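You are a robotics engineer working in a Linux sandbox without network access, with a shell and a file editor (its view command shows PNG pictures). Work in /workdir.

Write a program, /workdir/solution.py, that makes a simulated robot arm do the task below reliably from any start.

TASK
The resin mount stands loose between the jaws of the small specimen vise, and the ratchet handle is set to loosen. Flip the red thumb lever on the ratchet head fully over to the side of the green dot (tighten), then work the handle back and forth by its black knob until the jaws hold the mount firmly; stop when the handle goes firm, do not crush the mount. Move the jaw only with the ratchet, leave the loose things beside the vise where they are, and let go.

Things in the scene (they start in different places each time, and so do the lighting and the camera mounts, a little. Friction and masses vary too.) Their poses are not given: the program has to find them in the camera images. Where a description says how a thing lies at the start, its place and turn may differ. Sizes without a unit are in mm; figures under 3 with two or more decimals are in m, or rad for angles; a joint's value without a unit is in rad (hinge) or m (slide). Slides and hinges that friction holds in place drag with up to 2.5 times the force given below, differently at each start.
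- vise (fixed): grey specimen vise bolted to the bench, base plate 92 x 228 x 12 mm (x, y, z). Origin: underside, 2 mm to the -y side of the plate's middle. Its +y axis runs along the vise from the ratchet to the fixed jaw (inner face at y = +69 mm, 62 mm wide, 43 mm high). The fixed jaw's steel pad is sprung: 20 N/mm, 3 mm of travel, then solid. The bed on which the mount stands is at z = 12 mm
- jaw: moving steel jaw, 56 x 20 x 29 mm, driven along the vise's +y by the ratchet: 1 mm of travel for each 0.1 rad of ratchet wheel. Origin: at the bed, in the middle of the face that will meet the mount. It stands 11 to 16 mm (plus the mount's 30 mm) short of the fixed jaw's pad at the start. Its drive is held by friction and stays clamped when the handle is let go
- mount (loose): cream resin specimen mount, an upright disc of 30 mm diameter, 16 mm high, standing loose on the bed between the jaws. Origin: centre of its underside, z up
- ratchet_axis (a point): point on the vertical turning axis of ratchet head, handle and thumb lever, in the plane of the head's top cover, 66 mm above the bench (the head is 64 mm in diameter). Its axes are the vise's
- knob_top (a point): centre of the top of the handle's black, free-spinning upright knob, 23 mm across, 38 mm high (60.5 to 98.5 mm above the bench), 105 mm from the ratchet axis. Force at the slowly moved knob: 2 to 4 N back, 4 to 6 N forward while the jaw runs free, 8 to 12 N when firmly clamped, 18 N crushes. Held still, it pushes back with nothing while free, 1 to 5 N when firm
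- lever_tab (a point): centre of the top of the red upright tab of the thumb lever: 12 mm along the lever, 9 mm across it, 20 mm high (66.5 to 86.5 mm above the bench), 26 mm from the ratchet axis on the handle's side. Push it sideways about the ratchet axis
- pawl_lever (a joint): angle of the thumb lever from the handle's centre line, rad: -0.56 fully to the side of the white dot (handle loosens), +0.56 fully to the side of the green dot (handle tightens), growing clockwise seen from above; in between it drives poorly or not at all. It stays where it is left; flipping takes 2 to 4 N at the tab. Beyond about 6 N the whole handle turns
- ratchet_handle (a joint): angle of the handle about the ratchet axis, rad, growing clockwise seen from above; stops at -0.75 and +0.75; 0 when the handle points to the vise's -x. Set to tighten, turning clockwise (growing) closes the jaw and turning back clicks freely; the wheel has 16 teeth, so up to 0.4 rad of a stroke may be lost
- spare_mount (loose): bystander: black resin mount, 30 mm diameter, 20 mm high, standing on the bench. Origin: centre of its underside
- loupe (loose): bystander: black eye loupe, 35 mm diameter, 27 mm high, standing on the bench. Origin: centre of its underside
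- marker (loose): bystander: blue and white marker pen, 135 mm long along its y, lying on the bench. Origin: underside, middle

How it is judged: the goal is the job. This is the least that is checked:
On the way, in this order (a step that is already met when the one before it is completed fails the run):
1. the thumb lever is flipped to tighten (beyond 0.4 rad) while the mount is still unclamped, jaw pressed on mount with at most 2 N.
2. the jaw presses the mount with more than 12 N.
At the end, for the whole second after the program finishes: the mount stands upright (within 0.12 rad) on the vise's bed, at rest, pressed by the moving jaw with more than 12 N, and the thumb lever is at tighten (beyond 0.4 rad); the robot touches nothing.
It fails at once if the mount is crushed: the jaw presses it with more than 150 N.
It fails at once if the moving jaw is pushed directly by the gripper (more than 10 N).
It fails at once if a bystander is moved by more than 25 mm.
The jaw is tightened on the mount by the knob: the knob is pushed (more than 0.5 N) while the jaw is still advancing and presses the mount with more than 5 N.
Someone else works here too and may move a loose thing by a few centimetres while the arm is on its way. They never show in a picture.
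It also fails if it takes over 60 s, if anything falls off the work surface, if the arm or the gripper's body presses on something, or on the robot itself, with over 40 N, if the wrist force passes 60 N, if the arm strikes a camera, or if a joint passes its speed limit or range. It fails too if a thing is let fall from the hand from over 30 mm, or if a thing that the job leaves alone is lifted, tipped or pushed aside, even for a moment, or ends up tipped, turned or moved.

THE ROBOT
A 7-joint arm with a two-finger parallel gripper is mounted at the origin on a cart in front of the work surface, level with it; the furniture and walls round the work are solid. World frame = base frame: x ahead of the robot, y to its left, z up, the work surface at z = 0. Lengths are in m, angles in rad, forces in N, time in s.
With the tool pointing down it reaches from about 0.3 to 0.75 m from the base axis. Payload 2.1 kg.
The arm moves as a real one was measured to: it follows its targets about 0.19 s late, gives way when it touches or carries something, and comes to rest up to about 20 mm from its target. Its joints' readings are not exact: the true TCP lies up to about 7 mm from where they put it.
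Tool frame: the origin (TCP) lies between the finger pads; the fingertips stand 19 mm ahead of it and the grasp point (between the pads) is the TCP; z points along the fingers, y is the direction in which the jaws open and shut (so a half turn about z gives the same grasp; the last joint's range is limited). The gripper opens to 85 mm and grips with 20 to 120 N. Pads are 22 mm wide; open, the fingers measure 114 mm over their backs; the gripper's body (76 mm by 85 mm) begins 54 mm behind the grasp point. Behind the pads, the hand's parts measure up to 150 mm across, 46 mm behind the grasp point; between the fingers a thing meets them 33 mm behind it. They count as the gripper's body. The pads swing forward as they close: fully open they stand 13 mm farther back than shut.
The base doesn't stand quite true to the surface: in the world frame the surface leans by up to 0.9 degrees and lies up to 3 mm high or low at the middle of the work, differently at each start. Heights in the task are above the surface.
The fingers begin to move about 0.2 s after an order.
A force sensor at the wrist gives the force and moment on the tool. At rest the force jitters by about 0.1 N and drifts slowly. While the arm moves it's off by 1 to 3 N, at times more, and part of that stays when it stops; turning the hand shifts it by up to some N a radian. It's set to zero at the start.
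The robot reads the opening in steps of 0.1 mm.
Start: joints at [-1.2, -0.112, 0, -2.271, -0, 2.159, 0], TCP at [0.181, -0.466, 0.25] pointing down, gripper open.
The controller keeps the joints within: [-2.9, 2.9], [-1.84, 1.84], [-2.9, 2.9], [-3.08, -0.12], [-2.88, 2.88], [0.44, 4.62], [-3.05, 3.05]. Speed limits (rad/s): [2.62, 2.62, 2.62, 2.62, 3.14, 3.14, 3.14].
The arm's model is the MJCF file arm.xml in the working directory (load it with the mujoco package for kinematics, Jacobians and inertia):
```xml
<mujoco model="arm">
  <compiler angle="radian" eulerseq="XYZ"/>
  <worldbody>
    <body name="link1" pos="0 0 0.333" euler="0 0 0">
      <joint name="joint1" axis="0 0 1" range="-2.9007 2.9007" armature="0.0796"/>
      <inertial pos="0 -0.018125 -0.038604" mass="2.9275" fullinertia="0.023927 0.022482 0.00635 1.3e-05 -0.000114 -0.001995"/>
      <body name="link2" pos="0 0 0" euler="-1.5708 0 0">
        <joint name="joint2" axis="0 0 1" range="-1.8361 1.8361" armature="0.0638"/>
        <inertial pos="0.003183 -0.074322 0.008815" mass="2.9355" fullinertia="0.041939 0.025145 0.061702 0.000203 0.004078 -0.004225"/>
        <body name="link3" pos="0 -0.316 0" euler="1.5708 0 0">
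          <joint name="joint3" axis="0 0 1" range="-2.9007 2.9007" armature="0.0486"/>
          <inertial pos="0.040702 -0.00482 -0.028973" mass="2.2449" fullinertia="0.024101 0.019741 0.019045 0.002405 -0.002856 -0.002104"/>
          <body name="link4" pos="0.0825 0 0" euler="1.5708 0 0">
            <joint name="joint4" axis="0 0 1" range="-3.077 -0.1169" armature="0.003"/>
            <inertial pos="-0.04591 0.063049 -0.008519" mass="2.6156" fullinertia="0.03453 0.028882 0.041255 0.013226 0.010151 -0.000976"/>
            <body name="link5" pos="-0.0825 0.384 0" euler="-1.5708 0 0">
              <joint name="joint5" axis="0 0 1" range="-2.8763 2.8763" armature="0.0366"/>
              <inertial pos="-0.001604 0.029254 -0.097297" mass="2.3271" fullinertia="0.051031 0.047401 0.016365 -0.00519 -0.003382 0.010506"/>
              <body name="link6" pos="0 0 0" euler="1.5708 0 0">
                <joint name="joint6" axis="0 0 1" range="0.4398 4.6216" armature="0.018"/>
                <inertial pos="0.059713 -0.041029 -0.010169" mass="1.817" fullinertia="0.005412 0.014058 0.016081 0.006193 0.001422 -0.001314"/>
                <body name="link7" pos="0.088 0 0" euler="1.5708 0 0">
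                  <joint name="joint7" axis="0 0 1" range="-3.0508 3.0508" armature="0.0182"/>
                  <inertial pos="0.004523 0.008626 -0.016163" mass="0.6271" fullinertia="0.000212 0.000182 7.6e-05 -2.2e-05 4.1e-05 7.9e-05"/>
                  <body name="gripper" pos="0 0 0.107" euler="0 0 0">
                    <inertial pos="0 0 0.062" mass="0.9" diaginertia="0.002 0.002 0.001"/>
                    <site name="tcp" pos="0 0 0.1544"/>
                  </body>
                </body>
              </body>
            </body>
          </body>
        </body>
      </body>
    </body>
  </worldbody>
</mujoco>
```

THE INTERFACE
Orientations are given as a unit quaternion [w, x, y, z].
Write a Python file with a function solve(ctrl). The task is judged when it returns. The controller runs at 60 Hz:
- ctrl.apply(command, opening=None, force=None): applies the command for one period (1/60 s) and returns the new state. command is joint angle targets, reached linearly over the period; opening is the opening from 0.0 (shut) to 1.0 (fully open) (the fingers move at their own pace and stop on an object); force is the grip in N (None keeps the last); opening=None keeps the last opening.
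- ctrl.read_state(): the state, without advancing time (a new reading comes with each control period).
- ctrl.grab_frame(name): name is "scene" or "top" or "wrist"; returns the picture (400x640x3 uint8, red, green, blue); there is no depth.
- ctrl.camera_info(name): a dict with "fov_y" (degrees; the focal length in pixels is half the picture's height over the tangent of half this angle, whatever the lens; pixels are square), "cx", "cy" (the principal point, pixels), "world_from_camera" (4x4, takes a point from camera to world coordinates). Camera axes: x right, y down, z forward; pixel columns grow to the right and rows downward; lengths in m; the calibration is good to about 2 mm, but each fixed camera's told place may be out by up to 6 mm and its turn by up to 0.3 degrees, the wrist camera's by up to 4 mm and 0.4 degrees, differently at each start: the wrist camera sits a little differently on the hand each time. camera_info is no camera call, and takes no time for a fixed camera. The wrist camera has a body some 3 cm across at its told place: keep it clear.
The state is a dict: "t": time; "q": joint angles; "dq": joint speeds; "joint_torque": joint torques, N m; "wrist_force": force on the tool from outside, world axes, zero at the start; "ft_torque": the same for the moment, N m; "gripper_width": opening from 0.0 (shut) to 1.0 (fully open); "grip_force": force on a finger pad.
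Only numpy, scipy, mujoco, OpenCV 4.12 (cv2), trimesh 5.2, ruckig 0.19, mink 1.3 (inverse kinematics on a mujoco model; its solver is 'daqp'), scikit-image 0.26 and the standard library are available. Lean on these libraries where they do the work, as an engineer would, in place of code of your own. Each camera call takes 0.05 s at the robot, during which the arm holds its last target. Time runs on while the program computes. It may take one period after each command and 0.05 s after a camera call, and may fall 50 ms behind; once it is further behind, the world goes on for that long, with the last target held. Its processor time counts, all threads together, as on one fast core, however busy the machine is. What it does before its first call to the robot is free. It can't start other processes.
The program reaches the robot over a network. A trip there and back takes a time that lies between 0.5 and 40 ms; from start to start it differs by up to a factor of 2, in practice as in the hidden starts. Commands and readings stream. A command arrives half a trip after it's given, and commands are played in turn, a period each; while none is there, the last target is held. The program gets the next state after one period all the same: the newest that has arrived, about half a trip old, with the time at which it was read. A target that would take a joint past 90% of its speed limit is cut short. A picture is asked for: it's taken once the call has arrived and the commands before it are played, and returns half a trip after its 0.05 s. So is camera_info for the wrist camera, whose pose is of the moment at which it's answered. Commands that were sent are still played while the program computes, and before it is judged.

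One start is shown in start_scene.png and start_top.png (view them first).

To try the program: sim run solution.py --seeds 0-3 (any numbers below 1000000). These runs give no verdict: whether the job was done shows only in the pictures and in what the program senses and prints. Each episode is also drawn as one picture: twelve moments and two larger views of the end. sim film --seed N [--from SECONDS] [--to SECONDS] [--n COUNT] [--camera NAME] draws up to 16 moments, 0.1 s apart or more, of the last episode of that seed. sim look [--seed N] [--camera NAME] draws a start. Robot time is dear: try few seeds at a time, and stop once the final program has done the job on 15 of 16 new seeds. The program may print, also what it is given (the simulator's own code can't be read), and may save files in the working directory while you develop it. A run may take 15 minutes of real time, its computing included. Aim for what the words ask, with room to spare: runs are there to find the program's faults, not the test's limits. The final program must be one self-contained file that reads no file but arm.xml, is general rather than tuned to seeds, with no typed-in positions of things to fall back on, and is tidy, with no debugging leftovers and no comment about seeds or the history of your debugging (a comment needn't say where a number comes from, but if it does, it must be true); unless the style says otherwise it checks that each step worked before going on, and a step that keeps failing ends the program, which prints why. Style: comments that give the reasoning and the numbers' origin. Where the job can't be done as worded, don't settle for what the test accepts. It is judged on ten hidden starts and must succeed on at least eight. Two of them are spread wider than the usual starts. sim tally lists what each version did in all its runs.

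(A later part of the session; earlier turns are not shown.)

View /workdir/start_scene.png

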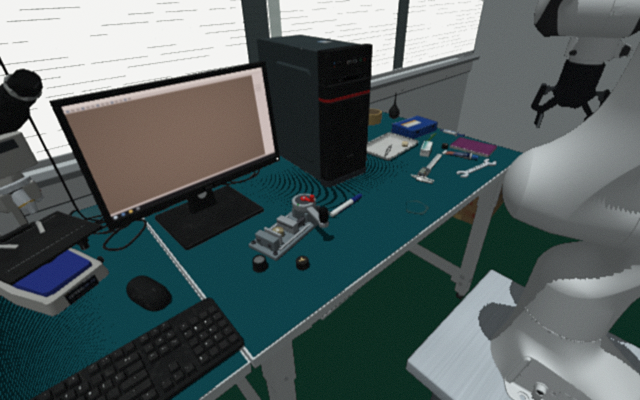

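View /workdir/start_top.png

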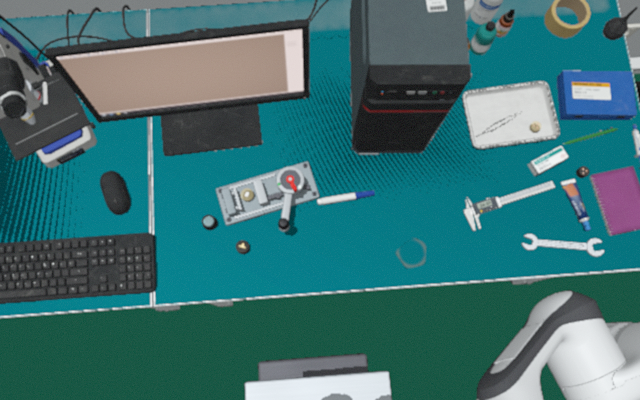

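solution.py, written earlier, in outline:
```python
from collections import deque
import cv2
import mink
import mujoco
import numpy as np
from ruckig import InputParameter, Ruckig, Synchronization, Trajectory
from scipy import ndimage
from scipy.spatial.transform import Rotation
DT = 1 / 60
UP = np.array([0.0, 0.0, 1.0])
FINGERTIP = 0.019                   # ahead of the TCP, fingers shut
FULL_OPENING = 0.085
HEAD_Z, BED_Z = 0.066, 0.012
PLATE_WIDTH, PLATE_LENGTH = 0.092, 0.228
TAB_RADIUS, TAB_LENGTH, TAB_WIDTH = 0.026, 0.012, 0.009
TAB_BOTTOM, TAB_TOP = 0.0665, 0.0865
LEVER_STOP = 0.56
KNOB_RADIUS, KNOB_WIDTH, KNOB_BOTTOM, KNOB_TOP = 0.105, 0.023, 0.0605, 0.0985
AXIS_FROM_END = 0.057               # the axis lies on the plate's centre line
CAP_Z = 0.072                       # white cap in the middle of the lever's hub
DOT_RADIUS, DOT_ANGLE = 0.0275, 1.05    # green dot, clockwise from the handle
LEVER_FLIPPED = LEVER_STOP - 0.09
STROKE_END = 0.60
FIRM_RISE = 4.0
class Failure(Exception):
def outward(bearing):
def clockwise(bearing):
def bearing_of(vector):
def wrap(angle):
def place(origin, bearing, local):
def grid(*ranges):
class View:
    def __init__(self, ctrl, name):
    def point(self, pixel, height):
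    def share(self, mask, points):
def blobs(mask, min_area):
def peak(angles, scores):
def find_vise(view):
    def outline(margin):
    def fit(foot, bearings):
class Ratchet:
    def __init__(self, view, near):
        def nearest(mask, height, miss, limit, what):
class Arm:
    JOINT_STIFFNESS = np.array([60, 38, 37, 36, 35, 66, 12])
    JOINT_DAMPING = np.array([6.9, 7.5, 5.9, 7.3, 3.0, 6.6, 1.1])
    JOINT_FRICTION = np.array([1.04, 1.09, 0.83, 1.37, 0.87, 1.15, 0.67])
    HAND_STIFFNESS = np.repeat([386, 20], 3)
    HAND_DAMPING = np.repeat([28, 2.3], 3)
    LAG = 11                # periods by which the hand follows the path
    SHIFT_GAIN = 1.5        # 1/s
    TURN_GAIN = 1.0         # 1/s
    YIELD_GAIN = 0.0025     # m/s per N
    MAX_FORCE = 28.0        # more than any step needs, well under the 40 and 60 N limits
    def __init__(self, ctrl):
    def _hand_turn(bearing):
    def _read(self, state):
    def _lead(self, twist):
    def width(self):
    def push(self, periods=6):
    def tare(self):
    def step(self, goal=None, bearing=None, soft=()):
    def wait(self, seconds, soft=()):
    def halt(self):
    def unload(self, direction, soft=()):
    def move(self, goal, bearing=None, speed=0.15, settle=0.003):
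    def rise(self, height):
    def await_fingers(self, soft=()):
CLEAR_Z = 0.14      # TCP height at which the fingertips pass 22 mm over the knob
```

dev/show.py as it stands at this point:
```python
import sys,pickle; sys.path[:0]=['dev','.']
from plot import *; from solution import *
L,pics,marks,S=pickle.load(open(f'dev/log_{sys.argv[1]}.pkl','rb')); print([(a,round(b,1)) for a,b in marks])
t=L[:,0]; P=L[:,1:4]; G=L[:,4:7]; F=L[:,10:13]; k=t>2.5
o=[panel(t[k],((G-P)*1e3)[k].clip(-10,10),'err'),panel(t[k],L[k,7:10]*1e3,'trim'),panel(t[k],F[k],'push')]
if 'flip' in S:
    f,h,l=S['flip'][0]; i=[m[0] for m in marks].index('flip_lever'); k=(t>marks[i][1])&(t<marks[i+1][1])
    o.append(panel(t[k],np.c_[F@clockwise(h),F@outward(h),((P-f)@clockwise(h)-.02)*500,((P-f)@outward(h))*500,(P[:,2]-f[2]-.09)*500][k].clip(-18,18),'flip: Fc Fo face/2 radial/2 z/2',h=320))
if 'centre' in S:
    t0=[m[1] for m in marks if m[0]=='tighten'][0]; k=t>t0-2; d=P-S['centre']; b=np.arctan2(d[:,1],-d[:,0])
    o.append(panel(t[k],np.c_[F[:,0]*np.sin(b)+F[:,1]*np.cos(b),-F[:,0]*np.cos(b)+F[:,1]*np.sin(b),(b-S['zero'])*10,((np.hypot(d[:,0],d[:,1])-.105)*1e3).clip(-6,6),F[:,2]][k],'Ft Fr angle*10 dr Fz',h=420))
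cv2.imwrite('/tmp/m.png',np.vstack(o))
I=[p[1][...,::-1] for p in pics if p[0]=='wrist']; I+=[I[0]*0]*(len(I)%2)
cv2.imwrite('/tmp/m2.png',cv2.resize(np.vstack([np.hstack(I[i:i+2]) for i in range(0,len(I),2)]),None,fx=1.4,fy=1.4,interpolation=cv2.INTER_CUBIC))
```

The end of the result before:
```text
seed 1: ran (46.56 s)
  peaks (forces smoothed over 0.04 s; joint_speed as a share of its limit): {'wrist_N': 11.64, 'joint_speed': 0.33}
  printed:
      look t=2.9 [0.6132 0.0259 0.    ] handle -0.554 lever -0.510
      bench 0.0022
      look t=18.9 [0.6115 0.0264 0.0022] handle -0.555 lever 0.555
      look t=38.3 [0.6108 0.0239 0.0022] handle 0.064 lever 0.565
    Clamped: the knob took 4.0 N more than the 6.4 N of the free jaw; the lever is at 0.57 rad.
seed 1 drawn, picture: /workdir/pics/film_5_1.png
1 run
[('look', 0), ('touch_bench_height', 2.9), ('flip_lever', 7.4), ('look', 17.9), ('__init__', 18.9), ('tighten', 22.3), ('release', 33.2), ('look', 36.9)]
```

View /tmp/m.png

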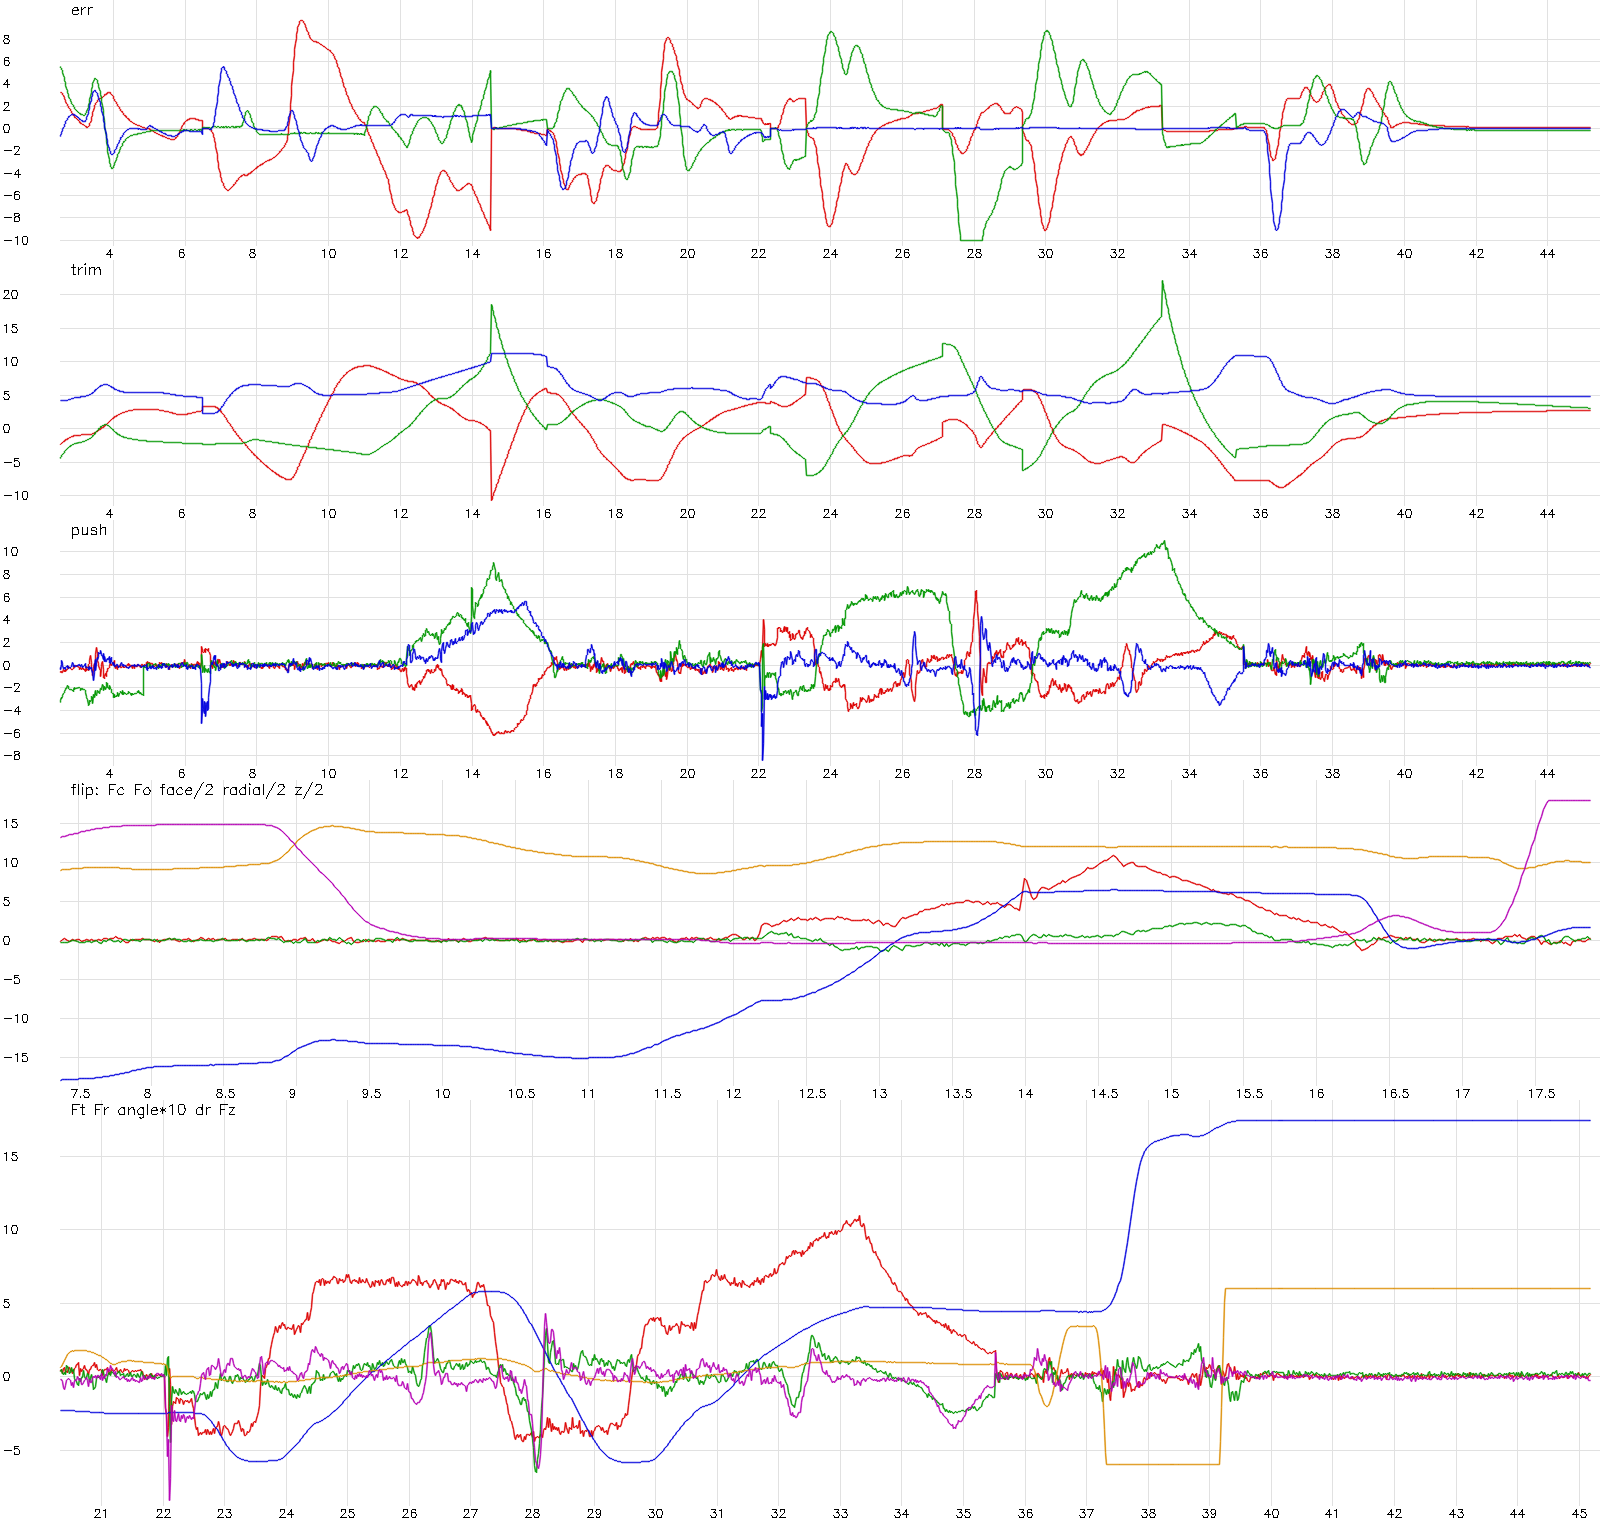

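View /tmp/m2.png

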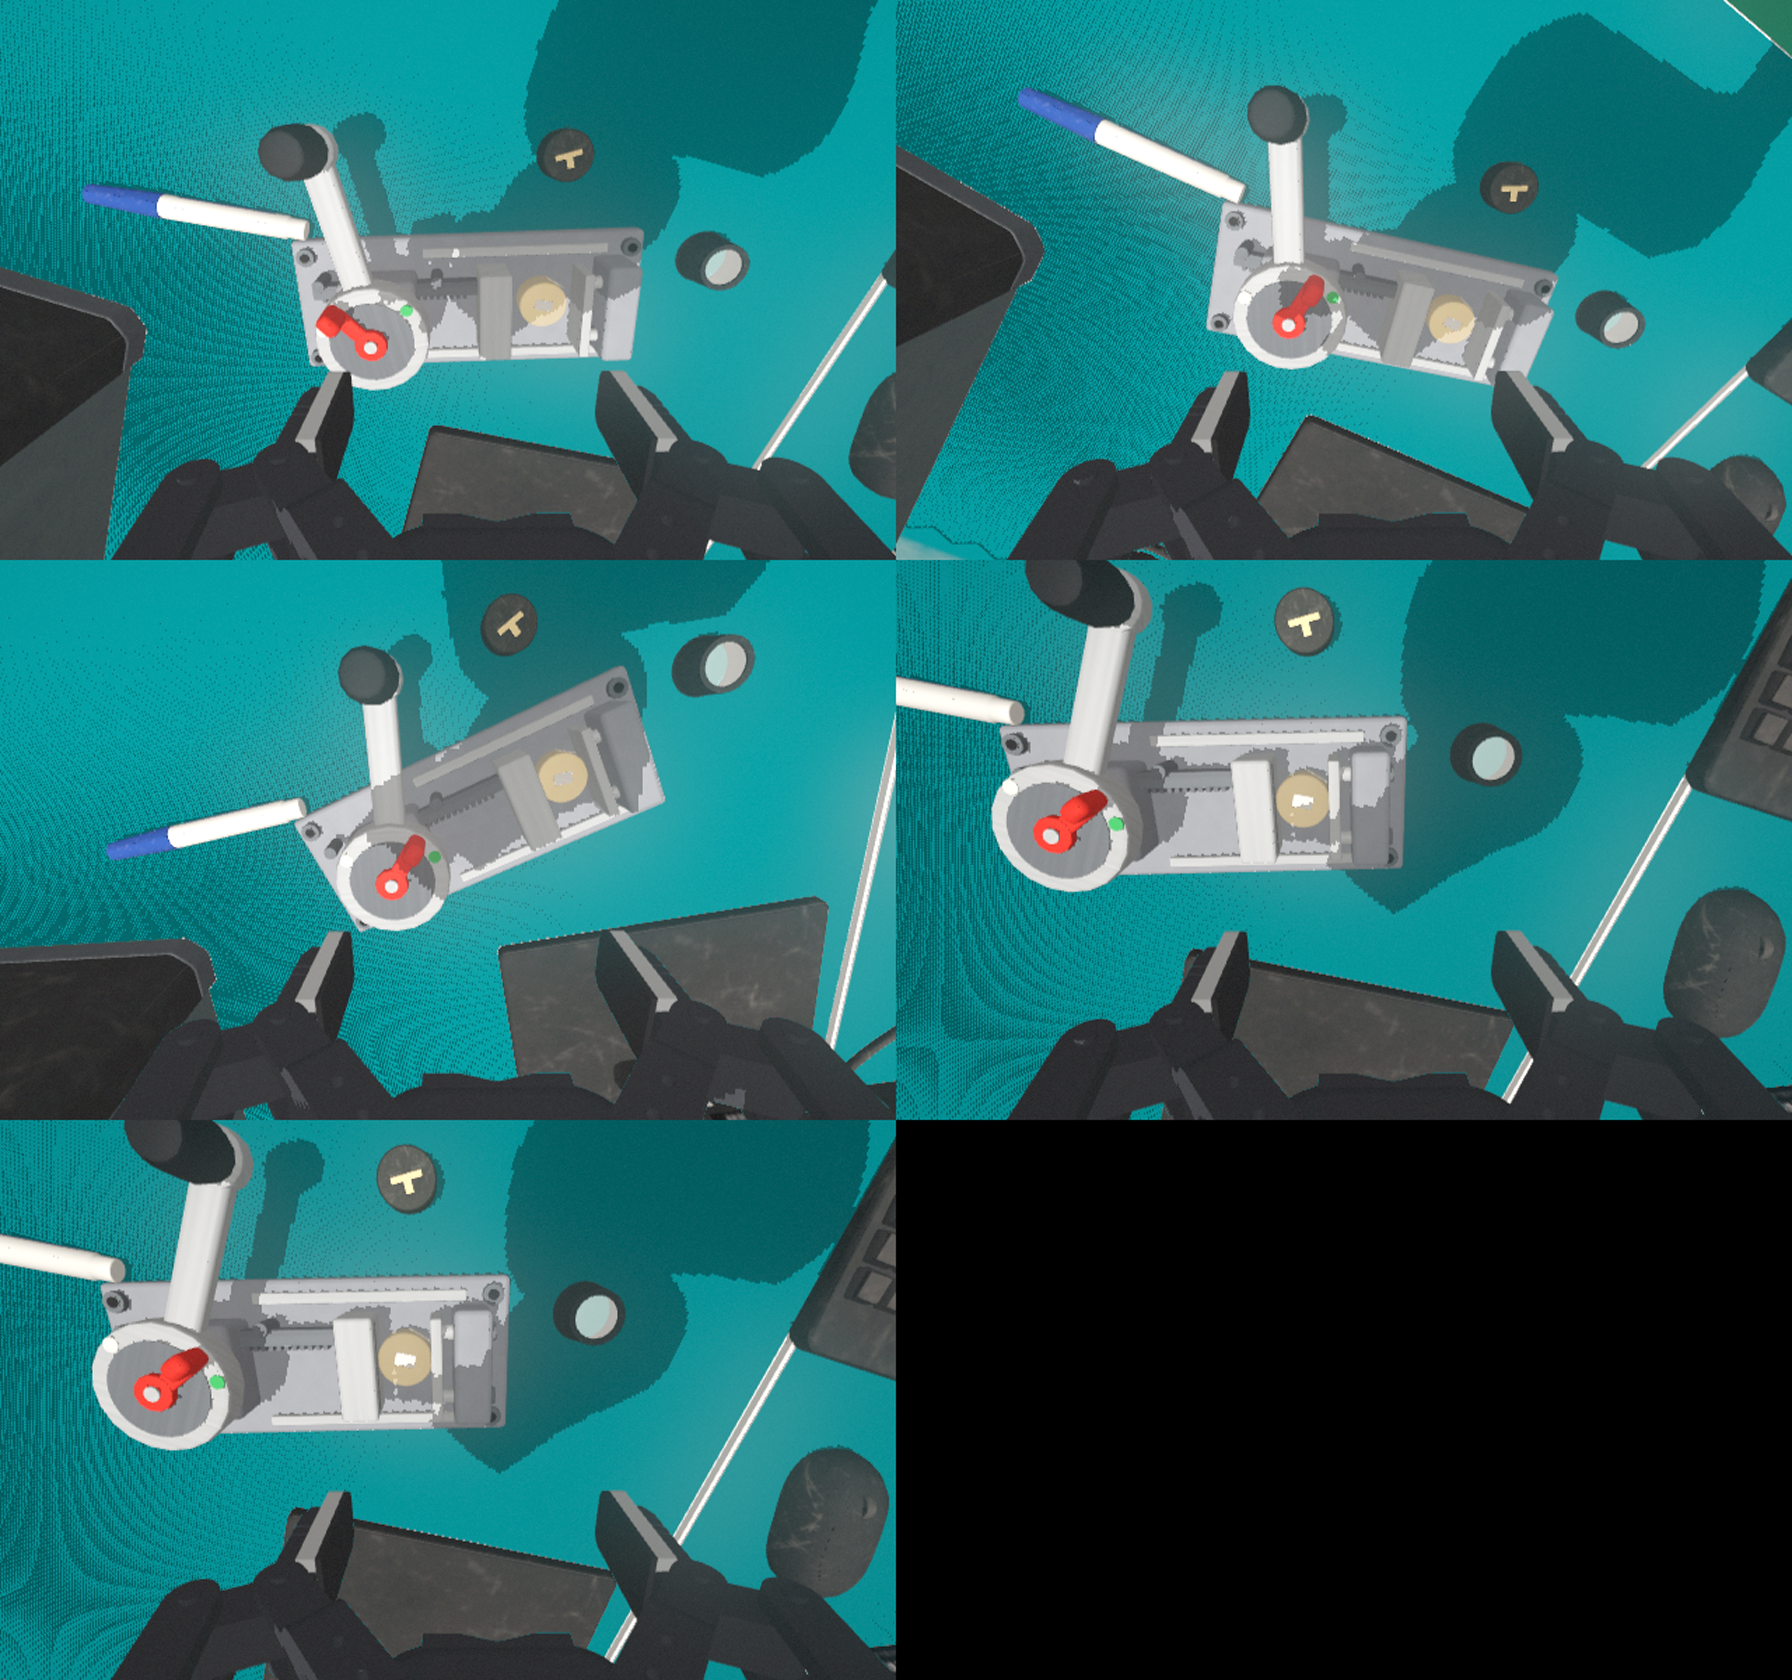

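```bash
cd /workdir; cat > dev/gap.py <<'E'
import sys,pickle; sys.path[:0]=['dev','.']
from solution import *
class C:
    def __init__(s,im,i): s.im,s.i=im,i
    def grab_frame(s,n): return s.im
    def camera_info(s,n): return s.i
L,pics,marks,S=pickle.load(open(f'dev/log_{sys.argv[1]}.pkl','rb')); f=S['flip'][0][0]; z=S['zero']; out=[]
for n,im,i,t in pics[1:]:
    V=View(C(im,i),'')
    try: r=Ratchet(V,f); ff=r.foot; print('t %.1f handle %.3f lever %.3f'%(t,r.handle-z,r.lever),end=' ')
    except Failure as e: print(e); continue
    m=(V.r>1.12*V.b+5)&(V.g>1.08*V.b)&(V.r<1.3*V.g); m=ndimage.binary_fill_holes(ndimage.binary_closing(m,iterations=2))
    print('mount',((V.point(blobs(m,200)[0],f[2]+.026)-ff)@clockwise(z)*1e3).round(1))
    row=[]
    for h in (.028,.043):
        a,b=np.meshgrid(np.linspace(.07,.18,881),np.linspace(-.02,.02,321)); P=place(ff,z,np.dstack([b,a,a*0+h]))
        l=(P-V.eye)@V.turn; px=(V.focal*l[...,:2]/l[...,2:]+V.centre).astype(np.float32)
        o=cv2.remap(im[...,::-1].copy(),px[...,0],px[...,1],cv2.INTER_CUBIC)
        for k in range(0,881,40): cv2.line(o,(k,0),(k,12),(0,0,255)); cv2.putText(o,str(70+k//8),(k,24),0,.35,(0,0,255))
        row.append(o)
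    out.append(np.hstack(row))
cv2.imwrite('/tmp/m.png',np.vstack(out))
E
python dev/gap.py 0; python dev/gap.py 1
```

View /tmp/m.png

```text
t 3.8 handle 0.474 lever -0.535 mount 98.6
the wrist camera does not see the green dot
t 23.4 handle 0.618 lever 0.510 mount 98.5
t 46.6 handle 0.032 lever 0.530 mount 113.1
t 49.5 handle 0.040 lever 0.600 mount 113.9
t 2.9 handle -0.245 lever -0.485 mount 102.3
t 18.9 handle -0.246 lever 0.555 mount 101.4
t 38.3 handle 0.373 lever 0.565 mount 111.5
t 40.1 handle 0.375 lever 0.585 mount 112.0
t 45.2 handle 0.378 lever 0.585 mount 112.1
```

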